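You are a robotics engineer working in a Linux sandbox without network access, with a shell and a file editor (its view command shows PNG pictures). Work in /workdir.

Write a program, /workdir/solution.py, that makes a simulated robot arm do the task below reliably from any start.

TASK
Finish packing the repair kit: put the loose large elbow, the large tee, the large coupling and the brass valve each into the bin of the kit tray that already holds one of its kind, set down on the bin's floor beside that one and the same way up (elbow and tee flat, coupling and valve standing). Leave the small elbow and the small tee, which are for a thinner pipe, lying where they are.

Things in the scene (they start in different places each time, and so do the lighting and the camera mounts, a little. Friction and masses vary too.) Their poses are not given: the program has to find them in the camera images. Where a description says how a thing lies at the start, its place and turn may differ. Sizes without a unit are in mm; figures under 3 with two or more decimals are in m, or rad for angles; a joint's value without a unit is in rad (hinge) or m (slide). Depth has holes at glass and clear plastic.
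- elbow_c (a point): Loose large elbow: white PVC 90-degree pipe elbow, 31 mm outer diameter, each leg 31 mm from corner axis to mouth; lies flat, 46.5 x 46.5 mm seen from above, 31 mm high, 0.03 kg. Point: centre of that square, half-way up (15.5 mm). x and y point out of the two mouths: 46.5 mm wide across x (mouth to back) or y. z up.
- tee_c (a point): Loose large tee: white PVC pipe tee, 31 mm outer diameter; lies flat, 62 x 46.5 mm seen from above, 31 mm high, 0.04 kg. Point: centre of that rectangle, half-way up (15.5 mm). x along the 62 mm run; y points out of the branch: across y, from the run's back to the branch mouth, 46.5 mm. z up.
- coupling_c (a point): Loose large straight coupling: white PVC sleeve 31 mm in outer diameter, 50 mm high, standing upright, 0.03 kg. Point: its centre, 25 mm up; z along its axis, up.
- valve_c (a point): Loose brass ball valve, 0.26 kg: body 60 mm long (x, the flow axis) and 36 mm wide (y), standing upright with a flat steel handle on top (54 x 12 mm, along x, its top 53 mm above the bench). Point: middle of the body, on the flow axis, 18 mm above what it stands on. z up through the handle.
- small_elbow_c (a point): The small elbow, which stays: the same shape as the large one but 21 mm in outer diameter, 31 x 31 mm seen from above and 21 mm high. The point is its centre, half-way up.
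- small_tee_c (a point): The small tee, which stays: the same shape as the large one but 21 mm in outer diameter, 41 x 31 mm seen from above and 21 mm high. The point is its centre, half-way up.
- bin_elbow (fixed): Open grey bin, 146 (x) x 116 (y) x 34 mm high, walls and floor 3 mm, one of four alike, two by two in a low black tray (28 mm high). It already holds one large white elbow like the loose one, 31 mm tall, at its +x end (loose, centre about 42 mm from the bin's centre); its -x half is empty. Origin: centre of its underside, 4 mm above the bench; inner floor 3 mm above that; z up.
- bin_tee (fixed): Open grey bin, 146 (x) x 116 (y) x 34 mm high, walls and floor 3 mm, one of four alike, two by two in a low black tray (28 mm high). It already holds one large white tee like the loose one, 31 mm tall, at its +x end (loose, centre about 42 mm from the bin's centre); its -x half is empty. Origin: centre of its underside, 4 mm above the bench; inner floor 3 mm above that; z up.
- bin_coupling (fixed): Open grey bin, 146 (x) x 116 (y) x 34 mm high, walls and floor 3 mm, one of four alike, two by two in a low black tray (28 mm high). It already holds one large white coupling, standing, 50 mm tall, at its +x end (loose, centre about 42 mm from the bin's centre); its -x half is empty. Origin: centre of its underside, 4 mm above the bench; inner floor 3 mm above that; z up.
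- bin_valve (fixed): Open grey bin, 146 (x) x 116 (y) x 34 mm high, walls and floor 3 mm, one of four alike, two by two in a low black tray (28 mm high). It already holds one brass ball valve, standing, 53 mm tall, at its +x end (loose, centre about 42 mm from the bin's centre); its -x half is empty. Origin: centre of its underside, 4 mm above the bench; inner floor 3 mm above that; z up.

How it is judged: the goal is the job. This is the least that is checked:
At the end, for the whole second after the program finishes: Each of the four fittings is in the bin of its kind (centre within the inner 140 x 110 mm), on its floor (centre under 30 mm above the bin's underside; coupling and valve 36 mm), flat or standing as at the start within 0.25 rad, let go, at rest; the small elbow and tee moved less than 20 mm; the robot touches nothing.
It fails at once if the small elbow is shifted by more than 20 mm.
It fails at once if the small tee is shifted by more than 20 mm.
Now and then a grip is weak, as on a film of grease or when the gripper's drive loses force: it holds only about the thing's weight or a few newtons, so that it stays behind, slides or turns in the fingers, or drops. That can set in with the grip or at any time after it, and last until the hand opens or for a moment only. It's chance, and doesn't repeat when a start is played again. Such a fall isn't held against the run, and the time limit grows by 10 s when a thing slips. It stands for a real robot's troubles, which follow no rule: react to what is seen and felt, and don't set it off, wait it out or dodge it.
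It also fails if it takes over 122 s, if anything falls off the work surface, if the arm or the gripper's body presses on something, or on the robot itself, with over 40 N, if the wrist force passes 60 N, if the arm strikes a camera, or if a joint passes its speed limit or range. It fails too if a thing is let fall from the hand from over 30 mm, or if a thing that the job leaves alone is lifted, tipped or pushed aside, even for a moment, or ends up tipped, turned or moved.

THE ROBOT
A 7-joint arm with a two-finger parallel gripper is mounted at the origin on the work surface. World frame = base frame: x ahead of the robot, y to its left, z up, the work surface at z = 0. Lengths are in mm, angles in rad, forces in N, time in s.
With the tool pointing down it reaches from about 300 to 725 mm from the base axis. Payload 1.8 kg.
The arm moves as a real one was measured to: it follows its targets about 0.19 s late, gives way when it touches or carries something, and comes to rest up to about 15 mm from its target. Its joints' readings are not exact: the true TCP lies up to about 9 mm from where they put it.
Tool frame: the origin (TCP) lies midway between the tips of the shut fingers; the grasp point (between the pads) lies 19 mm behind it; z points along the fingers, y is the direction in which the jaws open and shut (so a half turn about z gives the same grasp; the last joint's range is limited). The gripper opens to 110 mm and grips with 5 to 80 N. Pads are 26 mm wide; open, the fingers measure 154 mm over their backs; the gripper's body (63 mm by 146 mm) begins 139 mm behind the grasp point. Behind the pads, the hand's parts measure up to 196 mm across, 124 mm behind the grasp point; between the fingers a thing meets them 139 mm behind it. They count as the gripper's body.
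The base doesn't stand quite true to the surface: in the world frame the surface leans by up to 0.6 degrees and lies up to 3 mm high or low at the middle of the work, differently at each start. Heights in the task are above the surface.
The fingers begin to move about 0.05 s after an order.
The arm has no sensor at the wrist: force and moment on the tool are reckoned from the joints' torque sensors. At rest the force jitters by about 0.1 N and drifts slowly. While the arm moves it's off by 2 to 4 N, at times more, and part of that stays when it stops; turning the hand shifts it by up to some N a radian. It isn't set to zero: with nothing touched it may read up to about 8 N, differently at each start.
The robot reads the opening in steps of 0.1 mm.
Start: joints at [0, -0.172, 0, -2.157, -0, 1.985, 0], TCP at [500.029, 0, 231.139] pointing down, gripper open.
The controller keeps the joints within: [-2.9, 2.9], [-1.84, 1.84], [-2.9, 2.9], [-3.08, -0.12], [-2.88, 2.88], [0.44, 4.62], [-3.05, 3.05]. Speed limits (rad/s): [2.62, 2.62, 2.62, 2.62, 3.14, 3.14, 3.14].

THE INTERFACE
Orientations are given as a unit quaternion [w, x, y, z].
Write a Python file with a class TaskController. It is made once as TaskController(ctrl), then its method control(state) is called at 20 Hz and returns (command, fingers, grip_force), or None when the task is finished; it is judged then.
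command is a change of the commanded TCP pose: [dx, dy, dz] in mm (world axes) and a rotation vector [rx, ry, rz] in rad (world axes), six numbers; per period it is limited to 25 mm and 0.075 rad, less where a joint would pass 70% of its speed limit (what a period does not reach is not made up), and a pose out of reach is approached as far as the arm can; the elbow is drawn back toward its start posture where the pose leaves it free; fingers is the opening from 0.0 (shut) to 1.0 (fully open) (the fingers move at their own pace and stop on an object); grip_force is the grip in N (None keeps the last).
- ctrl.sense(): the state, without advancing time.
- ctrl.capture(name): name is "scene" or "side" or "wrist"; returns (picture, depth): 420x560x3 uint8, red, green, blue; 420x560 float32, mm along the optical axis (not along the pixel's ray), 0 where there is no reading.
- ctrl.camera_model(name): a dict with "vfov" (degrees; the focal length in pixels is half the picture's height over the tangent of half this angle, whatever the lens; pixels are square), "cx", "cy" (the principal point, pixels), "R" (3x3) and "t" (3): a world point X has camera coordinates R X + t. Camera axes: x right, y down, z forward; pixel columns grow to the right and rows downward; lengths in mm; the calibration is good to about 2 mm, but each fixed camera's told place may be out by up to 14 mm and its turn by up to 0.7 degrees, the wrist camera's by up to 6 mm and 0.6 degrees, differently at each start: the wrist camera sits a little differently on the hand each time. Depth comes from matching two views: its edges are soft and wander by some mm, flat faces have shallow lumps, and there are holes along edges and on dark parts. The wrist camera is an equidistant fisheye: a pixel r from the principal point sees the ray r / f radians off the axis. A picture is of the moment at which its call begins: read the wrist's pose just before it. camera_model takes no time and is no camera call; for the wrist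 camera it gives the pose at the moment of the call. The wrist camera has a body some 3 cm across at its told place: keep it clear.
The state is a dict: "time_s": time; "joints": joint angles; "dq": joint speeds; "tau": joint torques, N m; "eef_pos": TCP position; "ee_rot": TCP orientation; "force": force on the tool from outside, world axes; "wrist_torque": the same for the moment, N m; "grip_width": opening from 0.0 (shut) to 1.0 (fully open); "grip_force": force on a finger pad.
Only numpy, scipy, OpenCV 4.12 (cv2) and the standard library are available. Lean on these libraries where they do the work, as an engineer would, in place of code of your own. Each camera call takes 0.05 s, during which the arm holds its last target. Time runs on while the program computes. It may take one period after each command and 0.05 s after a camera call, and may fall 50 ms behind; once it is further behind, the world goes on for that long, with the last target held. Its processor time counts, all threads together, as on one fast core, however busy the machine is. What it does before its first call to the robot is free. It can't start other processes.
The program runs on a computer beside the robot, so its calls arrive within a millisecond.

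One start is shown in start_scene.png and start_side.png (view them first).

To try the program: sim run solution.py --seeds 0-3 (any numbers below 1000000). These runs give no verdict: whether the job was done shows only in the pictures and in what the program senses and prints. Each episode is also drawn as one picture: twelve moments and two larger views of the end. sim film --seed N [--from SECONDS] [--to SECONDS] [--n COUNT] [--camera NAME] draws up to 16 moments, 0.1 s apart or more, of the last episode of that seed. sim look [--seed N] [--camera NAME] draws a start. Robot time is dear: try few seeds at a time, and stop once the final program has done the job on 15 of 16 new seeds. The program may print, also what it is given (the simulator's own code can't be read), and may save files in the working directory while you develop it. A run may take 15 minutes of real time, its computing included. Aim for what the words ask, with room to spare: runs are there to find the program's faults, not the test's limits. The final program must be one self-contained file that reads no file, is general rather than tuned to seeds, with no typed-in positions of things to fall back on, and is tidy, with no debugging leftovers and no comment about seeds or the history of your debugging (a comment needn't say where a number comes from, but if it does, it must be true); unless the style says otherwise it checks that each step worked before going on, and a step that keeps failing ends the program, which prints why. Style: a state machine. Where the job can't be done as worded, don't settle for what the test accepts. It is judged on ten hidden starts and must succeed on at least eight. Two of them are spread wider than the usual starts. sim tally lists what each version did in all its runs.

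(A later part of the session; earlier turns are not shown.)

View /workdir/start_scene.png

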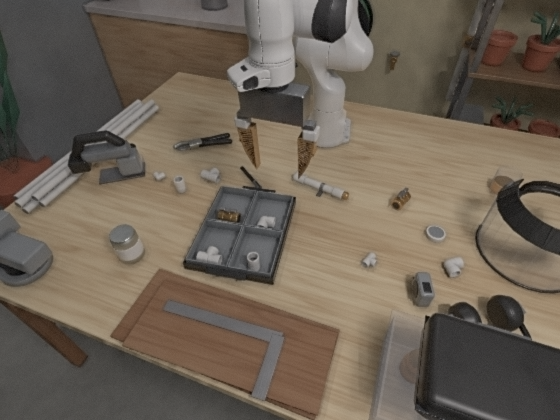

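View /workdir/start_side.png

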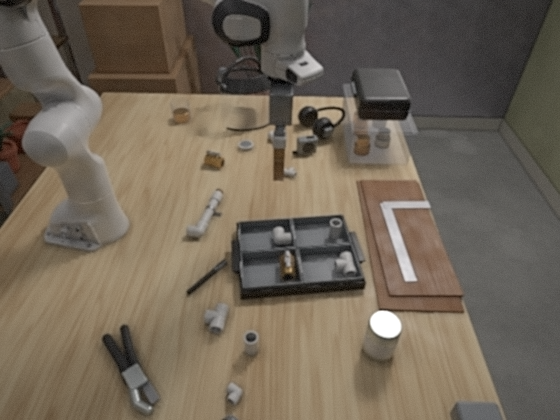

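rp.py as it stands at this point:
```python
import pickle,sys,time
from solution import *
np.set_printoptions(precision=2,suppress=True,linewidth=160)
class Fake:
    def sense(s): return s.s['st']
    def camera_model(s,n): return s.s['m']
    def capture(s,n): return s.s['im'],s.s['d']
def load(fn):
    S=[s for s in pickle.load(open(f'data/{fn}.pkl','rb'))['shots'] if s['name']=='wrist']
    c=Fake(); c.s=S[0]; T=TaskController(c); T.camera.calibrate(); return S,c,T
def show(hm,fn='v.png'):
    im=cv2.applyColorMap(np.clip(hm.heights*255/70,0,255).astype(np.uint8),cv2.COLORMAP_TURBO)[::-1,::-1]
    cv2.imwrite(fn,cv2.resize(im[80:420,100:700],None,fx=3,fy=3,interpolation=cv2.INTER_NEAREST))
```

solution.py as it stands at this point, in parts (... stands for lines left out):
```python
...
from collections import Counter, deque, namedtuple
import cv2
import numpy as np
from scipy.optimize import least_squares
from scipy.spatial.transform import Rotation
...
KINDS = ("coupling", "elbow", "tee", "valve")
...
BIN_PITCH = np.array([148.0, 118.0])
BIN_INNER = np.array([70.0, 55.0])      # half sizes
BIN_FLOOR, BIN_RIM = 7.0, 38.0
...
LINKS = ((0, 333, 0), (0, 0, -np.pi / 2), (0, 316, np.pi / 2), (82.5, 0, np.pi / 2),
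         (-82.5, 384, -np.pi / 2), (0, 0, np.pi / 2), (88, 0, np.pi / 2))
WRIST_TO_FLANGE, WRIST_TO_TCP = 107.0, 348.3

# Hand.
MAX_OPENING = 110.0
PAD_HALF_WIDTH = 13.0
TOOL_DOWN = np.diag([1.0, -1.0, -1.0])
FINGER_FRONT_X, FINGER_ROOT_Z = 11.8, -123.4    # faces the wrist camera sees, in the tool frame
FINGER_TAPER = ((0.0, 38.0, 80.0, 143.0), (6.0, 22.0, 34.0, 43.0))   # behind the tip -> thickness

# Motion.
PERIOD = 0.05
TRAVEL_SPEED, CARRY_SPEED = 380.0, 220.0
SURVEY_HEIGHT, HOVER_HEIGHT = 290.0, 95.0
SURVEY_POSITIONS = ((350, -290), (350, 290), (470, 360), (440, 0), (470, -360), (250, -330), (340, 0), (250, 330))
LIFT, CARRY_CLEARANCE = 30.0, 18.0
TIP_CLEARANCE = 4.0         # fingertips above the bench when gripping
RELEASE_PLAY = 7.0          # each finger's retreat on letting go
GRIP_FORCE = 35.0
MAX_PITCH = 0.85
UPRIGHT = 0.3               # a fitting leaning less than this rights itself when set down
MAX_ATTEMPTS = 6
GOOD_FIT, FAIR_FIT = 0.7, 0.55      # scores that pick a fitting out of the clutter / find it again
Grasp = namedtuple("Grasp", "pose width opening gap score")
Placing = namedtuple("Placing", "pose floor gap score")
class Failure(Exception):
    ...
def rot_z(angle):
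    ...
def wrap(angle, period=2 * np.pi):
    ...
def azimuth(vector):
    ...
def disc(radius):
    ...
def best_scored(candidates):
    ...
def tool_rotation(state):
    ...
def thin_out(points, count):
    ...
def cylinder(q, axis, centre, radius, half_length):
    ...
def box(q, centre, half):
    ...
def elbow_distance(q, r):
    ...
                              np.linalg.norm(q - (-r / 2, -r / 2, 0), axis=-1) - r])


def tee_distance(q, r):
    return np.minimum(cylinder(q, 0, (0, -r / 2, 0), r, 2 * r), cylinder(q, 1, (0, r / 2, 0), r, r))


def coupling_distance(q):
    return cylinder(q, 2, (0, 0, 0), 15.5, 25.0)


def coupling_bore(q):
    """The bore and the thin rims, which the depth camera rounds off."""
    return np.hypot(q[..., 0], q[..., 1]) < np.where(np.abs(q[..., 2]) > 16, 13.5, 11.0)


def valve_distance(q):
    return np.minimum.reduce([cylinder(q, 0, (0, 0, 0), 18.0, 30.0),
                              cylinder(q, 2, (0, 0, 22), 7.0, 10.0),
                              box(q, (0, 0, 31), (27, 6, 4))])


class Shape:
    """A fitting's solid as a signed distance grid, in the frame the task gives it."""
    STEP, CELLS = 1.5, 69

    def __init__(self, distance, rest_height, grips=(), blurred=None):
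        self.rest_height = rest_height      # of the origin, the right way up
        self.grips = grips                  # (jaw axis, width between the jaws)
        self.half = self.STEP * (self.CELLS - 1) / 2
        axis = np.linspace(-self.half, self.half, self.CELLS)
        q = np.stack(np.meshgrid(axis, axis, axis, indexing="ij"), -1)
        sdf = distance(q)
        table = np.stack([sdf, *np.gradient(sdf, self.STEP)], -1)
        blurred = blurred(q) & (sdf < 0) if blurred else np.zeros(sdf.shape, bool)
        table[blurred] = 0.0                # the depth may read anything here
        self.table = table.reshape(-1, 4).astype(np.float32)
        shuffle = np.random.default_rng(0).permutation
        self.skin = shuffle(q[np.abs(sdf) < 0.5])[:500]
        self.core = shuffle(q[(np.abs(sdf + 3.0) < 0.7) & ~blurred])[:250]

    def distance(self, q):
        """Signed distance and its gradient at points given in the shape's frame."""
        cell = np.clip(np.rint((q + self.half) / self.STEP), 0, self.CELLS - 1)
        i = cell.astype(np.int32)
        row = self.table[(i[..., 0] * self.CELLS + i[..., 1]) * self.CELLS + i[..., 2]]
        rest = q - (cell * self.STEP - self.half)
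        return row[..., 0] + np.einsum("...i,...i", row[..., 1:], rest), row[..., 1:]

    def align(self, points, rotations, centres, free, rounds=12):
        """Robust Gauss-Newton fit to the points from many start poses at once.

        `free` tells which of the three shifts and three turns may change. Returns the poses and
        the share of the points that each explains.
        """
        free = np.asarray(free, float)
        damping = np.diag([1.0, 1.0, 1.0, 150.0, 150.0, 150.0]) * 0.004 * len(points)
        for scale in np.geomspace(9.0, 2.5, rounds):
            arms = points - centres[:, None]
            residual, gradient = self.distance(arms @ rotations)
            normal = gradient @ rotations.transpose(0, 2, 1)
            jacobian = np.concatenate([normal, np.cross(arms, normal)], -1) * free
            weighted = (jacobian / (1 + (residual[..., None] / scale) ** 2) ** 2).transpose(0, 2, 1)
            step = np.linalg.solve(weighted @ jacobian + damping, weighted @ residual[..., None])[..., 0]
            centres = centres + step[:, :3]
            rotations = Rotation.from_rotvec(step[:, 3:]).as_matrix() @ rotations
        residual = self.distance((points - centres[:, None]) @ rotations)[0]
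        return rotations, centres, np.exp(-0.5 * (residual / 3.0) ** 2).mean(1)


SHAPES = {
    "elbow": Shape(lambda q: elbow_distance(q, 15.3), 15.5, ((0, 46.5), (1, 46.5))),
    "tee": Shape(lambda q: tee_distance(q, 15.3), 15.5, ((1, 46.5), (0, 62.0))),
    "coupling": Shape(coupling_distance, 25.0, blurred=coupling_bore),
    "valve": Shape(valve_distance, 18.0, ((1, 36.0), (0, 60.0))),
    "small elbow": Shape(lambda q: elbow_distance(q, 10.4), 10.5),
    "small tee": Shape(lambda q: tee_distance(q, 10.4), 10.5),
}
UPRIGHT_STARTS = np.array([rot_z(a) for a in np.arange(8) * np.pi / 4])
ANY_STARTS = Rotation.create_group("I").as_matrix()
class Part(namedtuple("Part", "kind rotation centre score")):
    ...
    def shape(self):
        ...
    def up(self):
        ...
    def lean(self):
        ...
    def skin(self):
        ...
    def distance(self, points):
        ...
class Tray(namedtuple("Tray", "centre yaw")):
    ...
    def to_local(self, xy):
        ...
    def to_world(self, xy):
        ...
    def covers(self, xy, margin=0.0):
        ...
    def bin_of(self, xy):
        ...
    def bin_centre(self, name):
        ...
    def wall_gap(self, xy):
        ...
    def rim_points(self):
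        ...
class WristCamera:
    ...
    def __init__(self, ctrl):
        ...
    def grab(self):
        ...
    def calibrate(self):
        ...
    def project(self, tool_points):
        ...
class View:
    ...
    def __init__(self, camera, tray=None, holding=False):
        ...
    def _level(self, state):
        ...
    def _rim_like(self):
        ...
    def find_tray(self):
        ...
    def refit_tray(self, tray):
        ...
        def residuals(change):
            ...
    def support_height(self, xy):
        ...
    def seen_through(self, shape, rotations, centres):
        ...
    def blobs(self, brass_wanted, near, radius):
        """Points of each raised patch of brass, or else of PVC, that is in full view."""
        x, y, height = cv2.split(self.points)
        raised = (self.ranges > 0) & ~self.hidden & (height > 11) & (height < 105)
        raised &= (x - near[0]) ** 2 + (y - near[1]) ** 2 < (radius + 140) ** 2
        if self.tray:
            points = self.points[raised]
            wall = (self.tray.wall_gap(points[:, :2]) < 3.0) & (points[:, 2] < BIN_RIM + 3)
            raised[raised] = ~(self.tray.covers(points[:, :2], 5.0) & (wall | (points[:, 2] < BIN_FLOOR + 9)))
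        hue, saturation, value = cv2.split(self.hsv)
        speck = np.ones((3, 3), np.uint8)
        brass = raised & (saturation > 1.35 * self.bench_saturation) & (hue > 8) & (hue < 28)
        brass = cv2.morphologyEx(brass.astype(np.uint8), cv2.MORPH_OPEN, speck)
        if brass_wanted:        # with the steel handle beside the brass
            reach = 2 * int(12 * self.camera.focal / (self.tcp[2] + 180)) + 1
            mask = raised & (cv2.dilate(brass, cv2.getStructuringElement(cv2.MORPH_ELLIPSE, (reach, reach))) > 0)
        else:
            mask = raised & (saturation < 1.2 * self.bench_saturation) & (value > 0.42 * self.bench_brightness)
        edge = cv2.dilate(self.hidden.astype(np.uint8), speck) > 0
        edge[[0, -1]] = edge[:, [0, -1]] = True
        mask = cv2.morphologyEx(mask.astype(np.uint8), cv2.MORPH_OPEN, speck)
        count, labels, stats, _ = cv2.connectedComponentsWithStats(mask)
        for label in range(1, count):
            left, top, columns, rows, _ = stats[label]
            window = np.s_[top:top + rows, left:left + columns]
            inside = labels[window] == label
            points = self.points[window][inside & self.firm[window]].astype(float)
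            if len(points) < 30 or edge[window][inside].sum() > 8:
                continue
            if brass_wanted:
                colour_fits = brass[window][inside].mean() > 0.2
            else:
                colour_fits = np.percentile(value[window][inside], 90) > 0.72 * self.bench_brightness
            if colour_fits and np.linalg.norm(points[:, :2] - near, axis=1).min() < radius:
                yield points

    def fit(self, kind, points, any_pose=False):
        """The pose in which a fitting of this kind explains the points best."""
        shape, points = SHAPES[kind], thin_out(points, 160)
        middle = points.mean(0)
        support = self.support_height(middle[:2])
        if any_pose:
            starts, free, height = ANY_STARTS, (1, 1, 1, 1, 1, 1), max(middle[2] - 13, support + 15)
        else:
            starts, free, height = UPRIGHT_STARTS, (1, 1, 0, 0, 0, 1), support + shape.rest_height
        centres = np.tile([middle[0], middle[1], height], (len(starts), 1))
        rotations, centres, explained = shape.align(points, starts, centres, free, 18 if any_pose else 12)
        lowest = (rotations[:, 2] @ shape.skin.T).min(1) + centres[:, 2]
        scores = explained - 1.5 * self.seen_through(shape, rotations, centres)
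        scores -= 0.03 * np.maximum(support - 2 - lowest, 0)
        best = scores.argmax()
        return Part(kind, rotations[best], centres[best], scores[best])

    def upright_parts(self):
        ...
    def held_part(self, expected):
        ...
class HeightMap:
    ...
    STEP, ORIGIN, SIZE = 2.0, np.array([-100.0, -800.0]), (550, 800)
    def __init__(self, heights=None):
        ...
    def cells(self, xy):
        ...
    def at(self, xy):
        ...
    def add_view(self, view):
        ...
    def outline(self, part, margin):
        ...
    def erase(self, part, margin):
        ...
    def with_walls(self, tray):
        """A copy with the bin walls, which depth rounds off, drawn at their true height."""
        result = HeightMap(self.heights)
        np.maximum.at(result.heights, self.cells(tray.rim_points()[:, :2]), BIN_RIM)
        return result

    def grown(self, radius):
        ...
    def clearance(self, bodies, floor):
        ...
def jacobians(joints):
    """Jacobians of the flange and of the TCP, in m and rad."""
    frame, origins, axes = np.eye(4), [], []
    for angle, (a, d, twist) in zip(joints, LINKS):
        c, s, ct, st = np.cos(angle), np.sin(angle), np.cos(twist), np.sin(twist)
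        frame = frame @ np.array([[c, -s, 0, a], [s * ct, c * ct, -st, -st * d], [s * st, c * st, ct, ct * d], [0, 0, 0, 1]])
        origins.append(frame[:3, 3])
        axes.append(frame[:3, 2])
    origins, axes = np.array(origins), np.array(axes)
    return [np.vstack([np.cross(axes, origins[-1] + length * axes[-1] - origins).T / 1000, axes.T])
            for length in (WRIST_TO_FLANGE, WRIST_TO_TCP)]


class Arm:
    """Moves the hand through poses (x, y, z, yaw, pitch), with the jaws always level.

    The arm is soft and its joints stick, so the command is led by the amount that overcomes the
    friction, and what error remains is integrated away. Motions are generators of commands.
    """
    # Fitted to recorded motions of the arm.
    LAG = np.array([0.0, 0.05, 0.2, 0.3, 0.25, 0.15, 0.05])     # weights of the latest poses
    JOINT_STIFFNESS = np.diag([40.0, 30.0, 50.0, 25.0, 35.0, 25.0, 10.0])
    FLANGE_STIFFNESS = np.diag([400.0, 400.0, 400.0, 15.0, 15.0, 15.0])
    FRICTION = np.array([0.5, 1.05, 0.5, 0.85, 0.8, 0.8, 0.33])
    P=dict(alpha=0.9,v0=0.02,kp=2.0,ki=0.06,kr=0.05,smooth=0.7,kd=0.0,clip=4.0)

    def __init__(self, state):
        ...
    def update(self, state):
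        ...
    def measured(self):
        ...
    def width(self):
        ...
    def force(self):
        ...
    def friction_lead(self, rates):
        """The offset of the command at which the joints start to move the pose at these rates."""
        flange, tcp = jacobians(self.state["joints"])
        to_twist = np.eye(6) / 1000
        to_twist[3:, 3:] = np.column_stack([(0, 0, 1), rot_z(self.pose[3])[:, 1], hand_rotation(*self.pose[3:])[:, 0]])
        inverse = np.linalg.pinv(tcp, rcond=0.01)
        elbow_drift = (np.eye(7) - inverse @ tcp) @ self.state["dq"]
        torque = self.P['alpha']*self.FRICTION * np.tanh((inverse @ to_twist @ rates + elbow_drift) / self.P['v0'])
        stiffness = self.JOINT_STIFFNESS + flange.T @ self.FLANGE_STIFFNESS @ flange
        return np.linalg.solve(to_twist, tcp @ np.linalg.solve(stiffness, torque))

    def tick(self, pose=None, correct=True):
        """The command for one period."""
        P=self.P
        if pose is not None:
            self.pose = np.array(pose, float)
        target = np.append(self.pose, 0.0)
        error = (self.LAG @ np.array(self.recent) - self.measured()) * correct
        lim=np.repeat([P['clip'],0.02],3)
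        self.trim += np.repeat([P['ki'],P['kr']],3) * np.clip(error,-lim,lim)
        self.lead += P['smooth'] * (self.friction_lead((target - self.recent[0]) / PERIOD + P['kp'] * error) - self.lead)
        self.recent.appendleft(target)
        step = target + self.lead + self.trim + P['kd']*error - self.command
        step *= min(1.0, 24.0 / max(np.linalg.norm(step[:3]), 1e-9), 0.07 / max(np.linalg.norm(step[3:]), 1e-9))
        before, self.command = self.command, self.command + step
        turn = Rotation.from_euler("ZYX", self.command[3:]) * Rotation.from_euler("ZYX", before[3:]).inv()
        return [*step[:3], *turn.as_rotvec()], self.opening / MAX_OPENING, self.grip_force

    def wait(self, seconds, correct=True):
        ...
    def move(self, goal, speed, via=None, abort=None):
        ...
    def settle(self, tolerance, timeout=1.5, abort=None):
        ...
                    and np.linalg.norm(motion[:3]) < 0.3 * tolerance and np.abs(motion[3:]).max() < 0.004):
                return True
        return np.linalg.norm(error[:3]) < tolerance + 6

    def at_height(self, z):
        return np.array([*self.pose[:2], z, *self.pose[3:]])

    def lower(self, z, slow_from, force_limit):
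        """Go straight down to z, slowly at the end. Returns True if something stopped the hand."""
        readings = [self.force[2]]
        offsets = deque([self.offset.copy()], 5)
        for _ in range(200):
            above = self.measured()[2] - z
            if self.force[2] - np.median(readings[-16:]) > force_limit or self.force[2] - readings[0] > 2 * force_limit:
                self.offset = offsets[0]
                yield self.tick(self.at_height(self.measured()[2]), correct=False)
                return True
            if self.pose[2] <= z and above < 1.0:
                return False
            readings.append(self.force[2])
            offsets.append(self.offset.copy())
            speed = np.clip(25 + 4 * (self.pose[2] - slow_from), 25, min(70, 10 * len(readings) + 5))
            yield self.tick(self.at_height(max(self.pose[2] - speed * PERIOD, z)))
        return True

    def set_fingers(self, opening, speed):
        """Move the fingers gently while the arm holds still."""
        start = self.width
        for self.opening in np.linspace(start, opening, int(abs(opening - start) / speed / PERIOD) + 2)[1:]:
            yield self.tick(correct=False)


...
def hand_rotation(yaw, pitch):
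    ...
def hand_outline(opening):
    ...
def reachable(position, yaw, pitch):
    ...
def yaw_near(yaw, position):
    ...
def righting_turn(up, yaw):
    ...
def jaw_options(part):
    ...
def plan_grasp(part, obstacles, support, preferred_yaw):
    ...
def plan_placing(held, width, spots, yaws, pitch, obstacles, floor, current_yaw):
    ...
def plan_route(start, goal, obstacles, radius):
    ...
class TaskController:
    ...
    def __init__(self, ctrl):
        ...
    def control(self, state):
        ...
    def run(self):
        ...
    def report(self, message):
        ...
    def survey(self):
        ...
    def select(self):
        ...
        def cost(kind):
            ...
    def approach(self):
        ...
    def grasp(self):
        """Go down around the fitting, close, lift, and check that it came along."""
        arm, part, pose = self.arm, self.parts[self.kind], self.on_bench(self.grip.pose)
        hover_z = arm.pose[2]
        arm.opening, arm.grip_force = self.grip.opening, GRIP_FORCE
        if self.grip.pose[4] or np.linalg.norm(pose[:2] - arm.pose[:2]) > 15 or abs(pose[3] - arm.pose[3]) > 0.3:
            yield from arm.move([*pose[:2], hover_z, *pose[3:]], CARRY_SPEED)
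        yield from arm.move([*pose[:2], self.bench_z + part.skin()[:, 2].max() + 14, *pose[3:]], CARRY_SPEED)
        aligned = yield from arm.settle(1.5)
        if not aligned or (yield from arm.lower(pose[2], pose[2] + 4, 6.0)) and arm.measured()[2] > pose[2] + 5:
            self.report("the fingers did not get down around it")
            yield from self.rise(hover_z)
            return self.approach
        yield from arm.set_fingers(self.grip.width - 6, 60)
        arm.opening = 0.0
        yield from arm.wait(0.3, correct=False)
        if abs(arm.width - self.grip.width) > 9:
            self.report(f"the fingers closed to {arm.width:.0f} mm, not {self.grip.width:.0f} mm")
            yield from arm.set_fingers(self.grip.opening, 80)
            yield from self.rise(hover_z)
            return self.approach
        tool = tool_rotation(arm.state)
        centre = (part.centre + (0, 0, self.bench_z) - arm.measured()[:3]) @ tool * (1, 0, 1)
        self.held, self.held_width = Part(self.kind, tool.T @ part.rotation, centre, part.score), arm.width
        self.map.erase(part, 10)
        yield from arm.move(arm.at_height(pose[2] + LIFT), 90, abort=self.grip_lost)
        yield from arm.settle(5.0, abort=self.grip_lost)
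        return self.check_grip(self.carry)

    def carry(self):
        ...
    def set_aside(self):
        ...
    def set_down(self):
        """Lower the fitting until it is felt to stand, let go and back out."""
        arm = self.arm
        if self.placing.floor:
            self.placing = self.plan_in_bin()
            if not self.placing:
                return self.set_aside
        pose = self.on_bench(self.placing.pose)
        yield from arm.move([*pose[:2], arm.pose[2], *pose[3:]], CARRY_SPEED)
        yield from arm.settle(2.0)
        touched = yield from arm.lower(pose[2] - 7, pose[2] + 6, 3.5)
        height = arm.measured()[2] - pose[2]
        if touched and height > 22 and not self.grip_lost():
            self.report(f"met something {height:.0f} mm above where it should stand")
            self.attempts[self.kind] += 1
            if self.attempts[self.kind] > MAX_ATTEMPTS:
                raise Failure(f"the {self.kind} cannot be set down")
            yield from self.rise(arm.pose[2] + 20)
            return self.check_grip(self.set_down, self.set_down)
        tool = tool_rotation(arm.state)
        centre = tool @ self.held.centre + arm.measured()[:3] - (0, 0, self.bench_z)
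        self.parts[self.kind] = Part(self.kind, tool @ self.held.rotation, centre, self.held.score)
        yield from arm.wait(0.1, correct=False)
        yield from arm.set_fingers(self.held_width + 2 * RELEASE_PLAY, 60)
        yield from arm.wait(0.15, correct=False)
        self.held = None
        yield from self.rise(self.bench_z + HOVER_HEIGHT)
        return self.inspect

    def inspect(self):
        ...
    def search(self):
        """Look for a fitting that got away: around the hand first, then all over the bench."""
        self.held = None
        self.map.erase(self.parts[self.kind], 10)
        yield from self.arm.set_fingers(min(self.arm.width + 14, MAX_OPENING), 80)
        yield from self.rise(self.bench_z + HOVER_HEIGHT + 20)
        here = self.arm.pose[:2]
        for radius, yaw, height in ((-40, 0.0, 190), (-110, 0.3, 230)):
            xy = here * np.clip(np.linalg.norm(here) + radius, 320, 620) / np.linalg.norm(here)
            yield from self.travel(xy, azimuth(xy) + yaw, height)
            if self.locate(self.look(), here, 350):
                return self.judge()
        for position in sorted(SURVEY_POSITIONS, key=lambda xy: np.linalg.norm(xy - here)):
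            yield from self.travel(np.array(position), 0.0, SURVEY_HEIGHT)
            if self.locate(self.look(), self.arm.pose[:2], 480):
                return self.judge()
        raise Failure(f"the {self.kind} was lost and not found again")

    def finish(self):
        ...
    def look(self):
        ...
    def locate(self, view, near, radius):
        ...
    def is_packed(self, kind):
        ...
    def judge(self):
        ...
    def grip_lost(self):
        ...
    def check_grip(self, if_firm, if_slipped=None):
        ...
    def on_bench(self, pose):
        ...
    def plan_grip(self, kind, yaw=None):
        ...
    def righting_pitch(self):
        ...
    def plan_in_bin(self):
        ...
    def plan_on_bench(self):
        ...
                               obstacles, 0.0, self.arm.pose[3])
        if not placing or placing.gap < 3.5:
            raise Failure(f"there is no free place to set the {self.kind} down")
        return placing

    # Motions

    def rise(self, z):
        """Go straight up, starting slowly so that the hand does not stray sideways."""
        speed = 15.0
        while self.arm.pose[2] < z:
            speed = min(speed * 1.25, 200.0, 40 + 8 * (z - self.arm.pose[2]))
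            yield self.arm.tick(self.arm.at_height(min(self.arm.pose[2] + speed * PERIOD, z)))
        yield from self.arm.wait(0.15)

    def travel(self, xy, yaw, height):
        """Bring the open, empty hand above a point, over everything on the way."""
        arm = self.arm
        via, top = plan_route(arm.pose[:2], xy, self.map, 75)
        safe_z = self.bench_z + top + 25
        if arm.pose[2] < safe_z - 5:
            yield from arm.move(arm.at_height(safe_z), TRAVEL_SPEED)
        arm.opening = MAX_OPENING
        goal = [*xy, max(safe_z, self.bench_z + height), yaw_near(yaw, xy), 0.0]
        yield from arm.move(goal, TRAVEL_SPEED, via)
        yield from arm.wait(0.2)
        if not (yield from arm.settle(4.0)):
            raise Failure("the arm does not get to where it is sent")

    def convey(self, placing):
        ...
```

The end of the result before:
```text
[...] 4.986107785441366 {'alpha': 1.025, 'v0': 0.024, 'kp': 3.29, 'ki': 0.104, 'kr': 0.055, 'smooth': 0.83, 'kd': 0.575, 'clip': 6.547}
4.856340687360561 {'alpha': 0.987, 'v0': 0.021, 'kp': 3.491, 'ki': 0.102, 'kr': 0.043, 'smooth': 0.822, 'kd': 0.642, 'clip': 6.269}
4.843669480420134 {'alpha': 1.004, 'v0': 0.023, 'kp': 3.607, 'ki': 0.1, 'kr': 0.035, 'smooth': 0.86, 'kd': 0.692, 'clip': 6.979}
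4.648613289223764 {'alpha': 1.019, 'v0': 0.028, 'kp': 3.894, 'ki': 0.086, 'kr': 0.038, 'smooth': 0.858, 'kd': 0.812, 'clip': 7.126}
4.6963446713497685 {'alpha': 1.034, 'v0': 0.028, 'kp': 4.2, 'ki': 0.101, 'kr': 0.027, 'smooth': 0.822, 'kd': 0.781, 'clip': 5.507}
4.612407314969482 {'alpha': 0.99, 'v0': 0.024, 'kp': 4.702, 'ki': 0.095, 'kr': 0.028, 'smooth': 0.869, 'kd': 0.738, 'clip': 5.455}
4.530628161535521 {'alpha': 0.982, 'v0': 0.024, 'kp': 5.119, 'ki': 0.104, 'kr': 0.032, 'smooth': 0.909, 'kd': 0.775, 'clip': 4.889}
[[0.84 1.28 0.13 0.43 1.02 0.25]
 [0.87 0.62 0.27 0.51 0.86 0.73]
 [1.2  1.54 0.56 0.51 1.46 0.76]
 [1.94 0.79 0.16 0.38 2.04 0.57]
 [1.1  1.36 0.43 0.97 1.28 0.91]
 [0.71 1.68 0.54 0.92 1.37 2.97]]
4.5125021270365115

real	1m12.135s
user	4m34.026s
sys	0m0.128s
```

```bash
cd /workdir; python3 - <<'E'
s=open('solution.py').read()
def rep(a,b):
    global s
    assert s.count(a)==1,(a,s.count(a)); s=s.replace(a,b)
rep("    P=dict(alpha=0.9,v0=0.02,kp=2.0,ki=0.06,kr=0.05,smooth=0.7,kd=0.0,clip=4.0)\n","""    TRIM_GAIN = np.repeat([0.09, 0.035], 3)
    TRIM_LIMIT = np.repeat([6.0, 0.02], 3)                      # of the error that is integrated
""")
rep("self.P['alpha']*self.FRICTION","0.95 * self.FRICTION");rep("self.P['v0']","0.025");rep("        P=self.P\n","")
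rep("""        lim=np.repeat([P['clip'],0.02],3)
        self.trim += np.repeat([P['ki'],P['kr']],3) * np.clip(error,-lim,lim)
""","""        self.trim += self.TRIM_GAIN * np.clip(error, -self.TRIM_LIMIT, self.TRIM_LIMIT)
""")
rep("P['smooth']","0.85");rep("P['kp']","3.5");rep("P['kd']*error","0.45 * error")
a=s.index('    def lower(self'); b=s.index('    def set_fingers')
s=s[:a]+'''    def rise(self, z, speed, abort=None):
        """Go straight up, starting gently so that the hand does not stray sideways."""
        pace = 10.0
        while self.pose[2] < z and not (abort and abort()):
            pace = min(pace + max(12.0, 0.2 * pace), speed, 30 + 6 * (z - self.pose[2]))
            yield self.tick(self.at_height(min(self.pose[2] + pace * PERIOD, z)))

    def lower(self, z, slow_from, force_limit):
        """Go straight down to z, slowly at the end. Returns True if something stopped the hand."""
        readings, trims = [self.force[2]], deque([self.trim.copy()], 6)
        pace = 10.0
        for _ in range(200):
            force = self.force[2]
            if force - np.median(readings[-16:]) > force_limit or force - readings[0] > force_limit + 4:
                self.trim = trims[0]
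                self.recent.extend([np.append(self.at_height(self.measured()[2]), 0.0)] * len(self.LAG))
                yield self.tick(self.recent[0][:5], correct=False)
                return True
            if self.pose[2] <= z and self.measured()[2] < z + 1.0:
                return False
            readings.append(force)
            trims.append(self.trim.copy())
            pace = min(pace + 12, 90, 22 + 4 * max(self.pose[2] - slow_from, 0))
            yield self.tick(self.at_height(max(self.pose[2] - pace * PERIOD, z)))
        return True

'''+s[b:]
a=s.index('    def rise(self, z):'); b=s.index('    def travel')
s=s[:a]+s[b:]
s=s.replace("self.rise(hover_z)","arm.rise(hover_z, CARRY_SPEED)").replace("self.rise(arm.pose[2] + 20)","arm.rise(arm.pose[2] + 20, CARRY_SPEED)").replace("self.rise(self.bench_z + HOVER_HEIGHT)","arm.rise(self.bench_z + HOVER_HEIGHT, CARRY_SPEED)").replace("self.rise(self.bench_z + HOVER_HEIGHT + 20)","self.arm.rise(self.bench_z + HOVER_HEIGHT + 20, CARRY_SPEED)")
rep("""        if self.grip.pose[4] or np.linalg.norm(pose[:2] - arm.pose[:2]) > 15 or abs(pose[3] - arm.pose[3]) > 0.3:
            yield from arm.move([*pose[:2], hover_z, *pose[3:]], CARRY_SPEED)
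        yield from arm.move([*pose[:2], self.bench_z + part.skin()[:, 2].max() + 14, *pose[3:]], CARRY_SPEED)
        aligned = yield from arm.settle(1.5)
""","""        yield from arm.move([*pose[:2], hover_z, *pose[3:]], CARRY_SPEED)
        aligned = yield from arm.settle(2.5)
""")
rep("arm.lower(pose[2], pose[2] + 4, 6.0)","arm.lower(pose[2], pose[2], 6.0)")
rep("""        yield from arm.move(arm.at_height(pose[2] + LIFT), 90, abort=self.grip_lost)
        yield from arm.settle(5.0, abort=self.grip_lost)
""","""        yield from arm.rise(pose[2] + LIFT, 120, abort=self.grip_lost)
        yield from arm.wait(0.2)
""")
rep("""            mask = raised & (saturation < 1.2 * self.bench_saturation) & (value > 0.42 * self.bench_brightness)
""","""            pale = raised & (saturation < 1.2 * self.bench_saturation) & (value > 0.42 * self.bench_brightness)
            mask = raised & (cv2.morphologyEx(pale.astype(np.uint8), cv2.MORPH_CLOSE, disc(8)) > 0)     # with dark bores
""")
rep("(cv2.dilate(brass, cv2.getStructuringElement(cv2.MORPH_ELLIPSE, (reach, reach))) > 0)","(cv2.dilate(brass, disc(reach)) > 0)")
rep("reach = 2 * int(12 * self.camera.focal / (self.tcp[2] + 180)) + 1","reach = 12 * self.camera.focal / (self.tcp[2] + 180)")
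rep('''        """A copy with the bin walls, which depth rounds off, drawn at their true height."""
        result = HeightMap(self.heights)
''','''        """A copy with the bin walls, which depth blurs, drawn as they truly are."""
        result = HeightMap(self.heights)
        cells = np.argwhere((self.heights > BIN_FLOOR) & (self.heights < BIN_RIM + 4))
        xy = self.ORIGIN + (cells + 0.5) * self.STEP
        blur = tray.covers(xy, -4.0) & (tray.wall_gap(xy) < 8.0)
        result.heights[tuple(cells[blur].T)] = BIN_FLOOR
''')
rep("((0.0, 38.0, 80.0, 143.0), (6.0, 22.0, 34.0, 43.0))","((0.0, 40.0, 80.0, 143.0), (5.0, 22.0, 34.0, 43.0))")
open('solution.py','w').write(s)
E
cat > t4.py <<'E'
from rp import *
for fn in ['r92147']+['c%d'%i for i in range(1,7)]:
    S,c,T=load(fn); print('==',fn)
    for s in S[:6]:
        c.s=s; v=T.look(); T.tray=T.tray or v.find_tray(); P=v.upright_parts()
        print('    ',' | '.join('%s%s %.0f,%.0f %.2f'%('*' if T.tray.covers(p.centre[:2]) else '',p.kind,*p.centre[:2],p.score) for p in sorted(P,key=lambda p:p.kind) if 'small' not in p.kind))
E
python3 t4.py
```

```text
== r92147
     *coupling 525,-61 0.86 | *elbow 507,69 0.96 | elbow 494,268 0.91 | *tee 655,86 0.94 | *valve 672,-25 0.88 | valve 637,-345 0.90
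     *coupling 527,-63 0.88 | *elbow 507,69 0.95 | elbow 493,268 0.92 | *tee 655,85 0.94 | *valve 674,-27 0.84 | valve 638,-344 0.91
     *elbow 506,68 0.85 | *tee 649,82 0.72
     *coupling 532,-59 0.95 | elbow 495,267 0.95 | *elbow 512,67 0.92 | tee 374,340 0.93
     *coupling 533,-57 0.91 | elbow 496,269 0.94 | *elbow 511,69 0.79 | *tee 657,86 0.93 | tee 374,340 0.95
     *elbow 508,68 0.90 | elbow 493,265 0.94 | *tee 654,84 0.93 | tee 373,339 0.90 | *valve 675,-24 0.91 | valve 637,-345 0.86
== c1
     *elbow 562,-61 0.90 | *tee 581,66 0.93 | *valve 706,-75 0.89 | valve 589,336 0.87
     *coupling 720,35 0.87 | elbow 539,-477 0.76 | *elbow 557,-62 0.91 | *tee 576,62 0.88 | *valve 702,-80 0.87
     *elbow 566,-60 0.84 | *tee 582,68 0.86 | tee 342,358 0.93 | valve 595,342 0.78 | *valve 709,-74 0.86
     coupling 342,-307 0.94 | *elbow 562,-62 0.89 | *tee 582,66 0.89 | valve 590,335 0.88
== c2
     *coupling 566,67 0.92 | coupling 456,428 0.94 | *elbow 705,-64 0.95 | elbow 474,245 0.92 | *tee 557,-41 0.94 | tee 427,-333 0.91 | *valve 714,57 0.90
     *coupling 566,66 0.92 | *elbow 704,-66 0.93 | elbow 475,243 0.79 | *tee 556,-42 0.92 | tee 425,-334 0.91 | *valve 714,53 0.87 | valve 475,-177 0.87
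     coupling 454,426 0.76 | *coupling 566,67 0.85 | *elbow 706,-65 0.87 | elbow 475,244 0.92 | *tee 558,-42 0.87 | *valve 714,56 0.90 | valve 474,-175 0.86
     *coupling 570,60 0.81 | coupling 456,424 0.78 | elbow 476,242 0.93 | *tee 557,-44 0.95 | tee 427,-333 0.92 | valve 474,-177 0.87
== c3
     *coupling 640,-84 0.71 | *elbow 636,35 0.95 | tee 542,374 0.84 | *tee 485,35 0.96 | *valve 489,-86 0.90
     *coupling 635,-90 0.92 | *elbow 631,33 0.92 | elbow 442,231 0.84 | *tee 483,34 0.88 | *valve 485,-86 0.89 | valve 318,-292 0.90
     coupling 531,463 0.89 | *coupling 638,-87 0.88 | *elbow 635,34 0.91 | elbow 447,232 0.92 | tee 543,374 0.95 | *tee 486,34 0.94
     *coupling 638,-85 0.70 | coupling 533,457 0.88 | *elbow 634,33 0.96 | elbow 445,231 0.87 | tee 540,373 0.92 | *tee 485,35 0.96 | *valve 489,-85 0.89
== c4
     *coupling 618,-66 0.80 | coupling 492,302 0.93 | *elbow 469,-39 0.93 | elbow 448,-380 0.97 | *tee 633,51 0.96 | tee 487,-214 0.88 | valve 633,-234 0.92 | *valve 488,73 0.90
     *coupling 612,-69 0.92 | elbow 447,-383 0.94 | *elbow 468,-43 0.92 | *tee 632,49 0.79 | tee 485,-215 0.96 | valve 633,-239 0.87 | *valve 487,67 0.84
     coupling 496,306 0.81 | *coupling 615,-63 0.96 | *elbow 467,-39 0.83 | *tee 633,51 0.90 | tee 488,-214 0.78 | *valve 488,72 0.87
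     coupling 494,302 0.96 | *elbow 468,-40 0.92 | elbow 447,-381 0.86 | *tee 634,47 0.88 | tee 487,-217 0.95 | valve 632,-235 0.88 | *valve 487,72 0.88
== c5
     *coupling 691,-56 0.82 | *elbow 558,74 0.94 | elbow 480,216 0.87 | *tee 705,68 0.96 | tee 593,278 0.92 | *valve 546,-41 0.90 | valve 491,361 0.81
     *coupling 687,-57 0.81 | *elbow 554,74 0.92 | *tee 703,69 0.86 | *valve 542,-45 0.87
     coupling 447,-176 0.93 | *elbow 560,75 0.96 | elbow 483,216 0.92 | *tee 709,71 0.85 | tee 596,278 0.96 | valve 500,361 0.89 | *valve 549,-41 0.90
     *elbow 558,74 0.95 | elbow 481,215 0.89 | tee 593,275 0.92 | *valve 546,-40 0.89 | valve 493,359 0.85
== c6
     *coupling 631,52 0.76 | *elbow 480,-58 0.88 | *tee 627,-62 0.95 | tee 607,-228 0.89 | *valve 487,61 0.91
     *elbow 478,-59 0.94 | tee 601,-229 0.95 | *tee 624,-64 0.90 | valve 377,-291 0.89
     coupling 540,382 0.88 | elbow 446,254 0.94 | *elbow 484,-58 0.88 | *tee 630,-61 0.83
     *elbow 479,-59 0.93 | elbow 449,253 0.85 | *tee 628,-64 0.96 | tee 605,-229 0.94 | valve 381,-288 0.89
```

```bash
cd /workdir; cat > t5.py <<'E'
from rp import *
tiles=[]
for fn,j,xy in (('r92147',2,(287,-328)),('r92147',6,(287,-328)),('r92147',2,(527,-61)),('c5',1,(441,-177)),('c5',3,(441,-177)),('c5',3,(690,-56)),('c1',0,(724,40)),('c1',2,(724,40)),('c6',1,(635,46)),('c6',3,(635,46)),('c6',0,(536,384)),('c0',7,(528,-56))):
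    S,c,T=load(fn); c.s=S[1 if fn[0]=='r' else 0]; v=T.look(); T.tray=v.find_tray(); c.s=S[j]; v=T.look(); xy=np.array(xy)
    r,u,_=T.camera.project((np.array([*xy,40])-v.tcp)@v.tool); r=max(r,30);u=np.clip(u,30,529)
    w=np.s_[r-30:r+30,u-30:u+30]; hm=cv2.applyColorMap(np.clip(v.points[w][...,2]*4,0,255).astype(np.uint8),cv2.COLORMAP_TURBO); h2=hm.copy(); h2[~v.firm[w]]=0; im=c.s['im'][w][...,::-1].copy(); h3=im//2
    for P in v.blobs(False,xy,25):
        p=v.fit('coupling',P); print(fn,j,len(P),np.ptp(P,axis=0),p.centre,'%.2f'%p.score,v.seen_through(p.shape,p.rotation[None],p.centre[None]))
        rr,uu,_=T.camera.project((P-v.tcp)@v.tool); k=(abs(rr-r)<30)&(abs(uu-u)<30); h3[rr[k]-r+30,uu[k]-u+30]=np.where(abs(p.distance(P[k]))[:,None]<3,(0,255,0),(0,0,255))
    tiles.append(cv2.resize(np.vstack([im,hm,h2,h3]),None,fx=2.5,fy=2.5,interpolation=cv2.INTER_NEAREST))
cv2.imwrite('v.png',np.hstack(tiles))
E
python3 t5.py
```

View /workdir/v.png

```text
r92147 2 285 [31.71 29.4  15.97] [ 285.44 -332.08   25.  ] 0.64 [0.18]
r92147 6 311 [31.61 27.09 34.81] [ 284.68 -326.69   25.  ] 0.91 [0.]
r92147 2 344 [27.28 33.29 36.71] [529.4 -62.8  32. ] 0.68 [0.14]
c5 1 303 [27.4  31.89 16.04] [ 442.02 -178.92   25.  ] 0.69 [0.15]
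c5 3 306 [27.29 31.47 35.25] [ 438.15 -176.31   25.  ] 0.69 [0.16]
c1 0 328 [32.15 23.94 37.27] [723.85  40.12  32.  ] 0.63 [0.21]
c6 1 328 [40.76 68.38 36.04] [635.4   45.15  32.  ] 0.57 [0.19]
c6 3 334 [30.37 27.73 36.01] [631.07  45.45  32.  ] 0.51 [0.27]
c6 0 340 [26.23 28.77 35.57] [529.04 381.03  25.  ] 0.56 [0.22]
c0 7 528 [29.07 29.4  19.46] [535.14 -57.4   32.  ] 0.31 [0.4]
```

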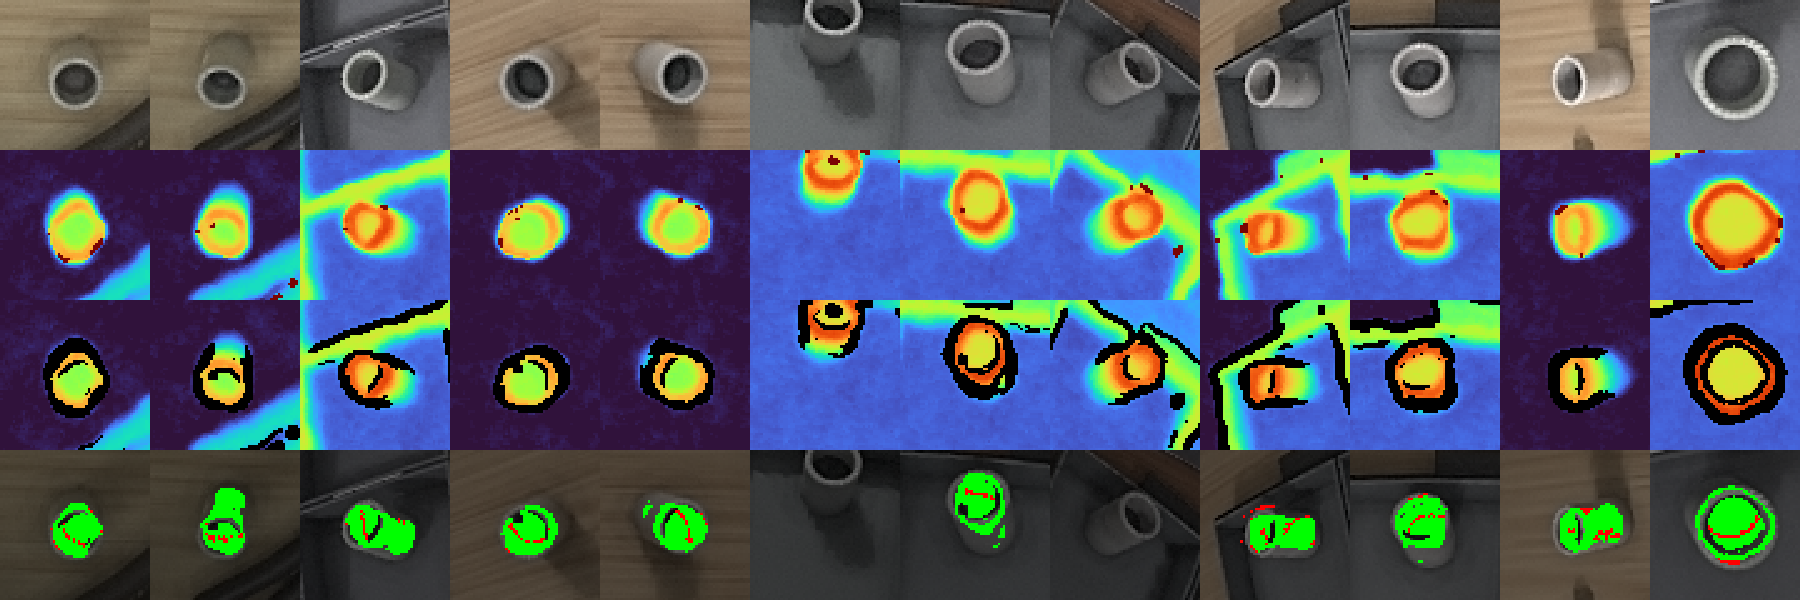

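```bash
cd /workdir; python3 - <<'E'
s=open('solution.py').read()
def rep(a,b):
    global s
    assert s.count(a)==1,(a,s.count(a)); s=s.replace(a,b)
a=s.index('def coupling_distance'); b=s.index('def valve_distance')
s=s[:a]+'''def coupling_distance(q):
    """A sleeve with a stop in the middle; its thin rims read a little short in the depth picture."""
    bore = cylinder(np.abs(q), 2, (0, 0, 35), 10.0, 29.5)
    return np.maximum(cylinder(q, 2, (0, 0, 0), 15.5, 22.5), -bore)


'''+s[b:]
rep('''        blurred = blurred(q) & (sdf < 0) if blurred else np.zeros(sdf.shape, bool)
        table[blurred] = 0.0                # the depth may read anything here
''','')
rep(", blurred=None","");rep(", blurred=coupling_bore","");rep("q[(np.abs(sdf + 3.0) < 0.7) & ~blurred]","q[np.abs(sdf + 3.0) < 0.7]")
rep("centres = np.tile([middle[0], middle[1], height], (len(starts), 1))","centres = (middle[0], middle[1], height) + starts[:, :, 0] * (3.0, 3.0, 0.0)")
open('solution.py','w').write(s)
E
python3 t5.py; python3 t4.py | grep -o '[*]*coupling [-0-9,]* [0-9.]*\|==.*' | tr '\n' ';'
```

```text
r92147 2 285 [31.71 29.4  15.97] [ 282.   -328.12   25.  ] 0.91 [0.01]
r92147 6 311 [31.61 27.09 34.81] [ 284.66 -324.98   25.  ] 0.91 [0.01]
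r92147 2 344 [27.28 33.29 36.71] [527.36 -60.58  32.  ] 0.89 [0.02]
c5 1 303 [27.4  31.89 16.04] [ 437.53 -176.64   25.  ] 0.88 [0.02]
c5 3 306 [27.29 31.47 35.25] [ 442.1 -180.6   25. ] 0.91 [0.01]
c1 0 328 [32.15 23.94 37.27] [728.41  36.29  32.  ] 0.86 [0.03]
c6 1 328 [40.76 68.38 36.04] [631.28  46.21  32.  ] 0.76 [0.06]
c6 3 334 [30.37 27.73 36.01] [636.48  47.59  32.  ] 0.88 [0.02]
c6 0 340 [26.23 28.77 35.57] [534.06 377.31  25.  ] 0.58 [0.19]
c0 7 528 [29.07 29.4  19.46] [527.83 -57.42  32.  ] 0.95 [0.01]
== r92147;*coupling 527,-62 0.89;*coupling 527,-62 0.90;*coupling 527,-61 0.89;coupling 282,-328 0.91;*coupling 532,-59 0.92;*coupling 533,-57 0.87;*coupling 530,-62 0.86;== c1;*coupling 728,36 0.86;*coupling 721,33 0.84;coupling 338,-311 0.90;coupling 343,-308 0.91;== c2;*coupling 567,69 0.92;coupling 456,428 0.92;*coupling 567,66 0.91;coupling 457,428 0.88;*coupling 568,67 0.89;*coupling 569,67 0.88;coupling 458,426 0.90;== c3;*coupling 642,-88 0.91;*coupling 635,-90 0.91;coupling 532,463 0.91;*coupling 638,-86 0.86;*coupling 638,-90 0.89;coupling 533,457 0.83;== c4;*coupling 615,-66 0.90;coupling 491,301 0.81;*coupling 611,-68 0.91;coupling 496,304 0.84;*coupling 615,-63 0.91;*coupling 615,-66 0.91;coupling 494,302 0.93;== c5;*coupling 697,-59 0.88;*coupling 688,-57 0.83;coupling 438,-177 0.88;coupling 446,-176 0.90;coupling 442,-181 0.91;== c6;*coupling 635,52 0.92;*coupling 631,46 0.76;coupling 539,384 0.88;*coupling 637,50 0.89;*coupling 635,51 0.87;
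```

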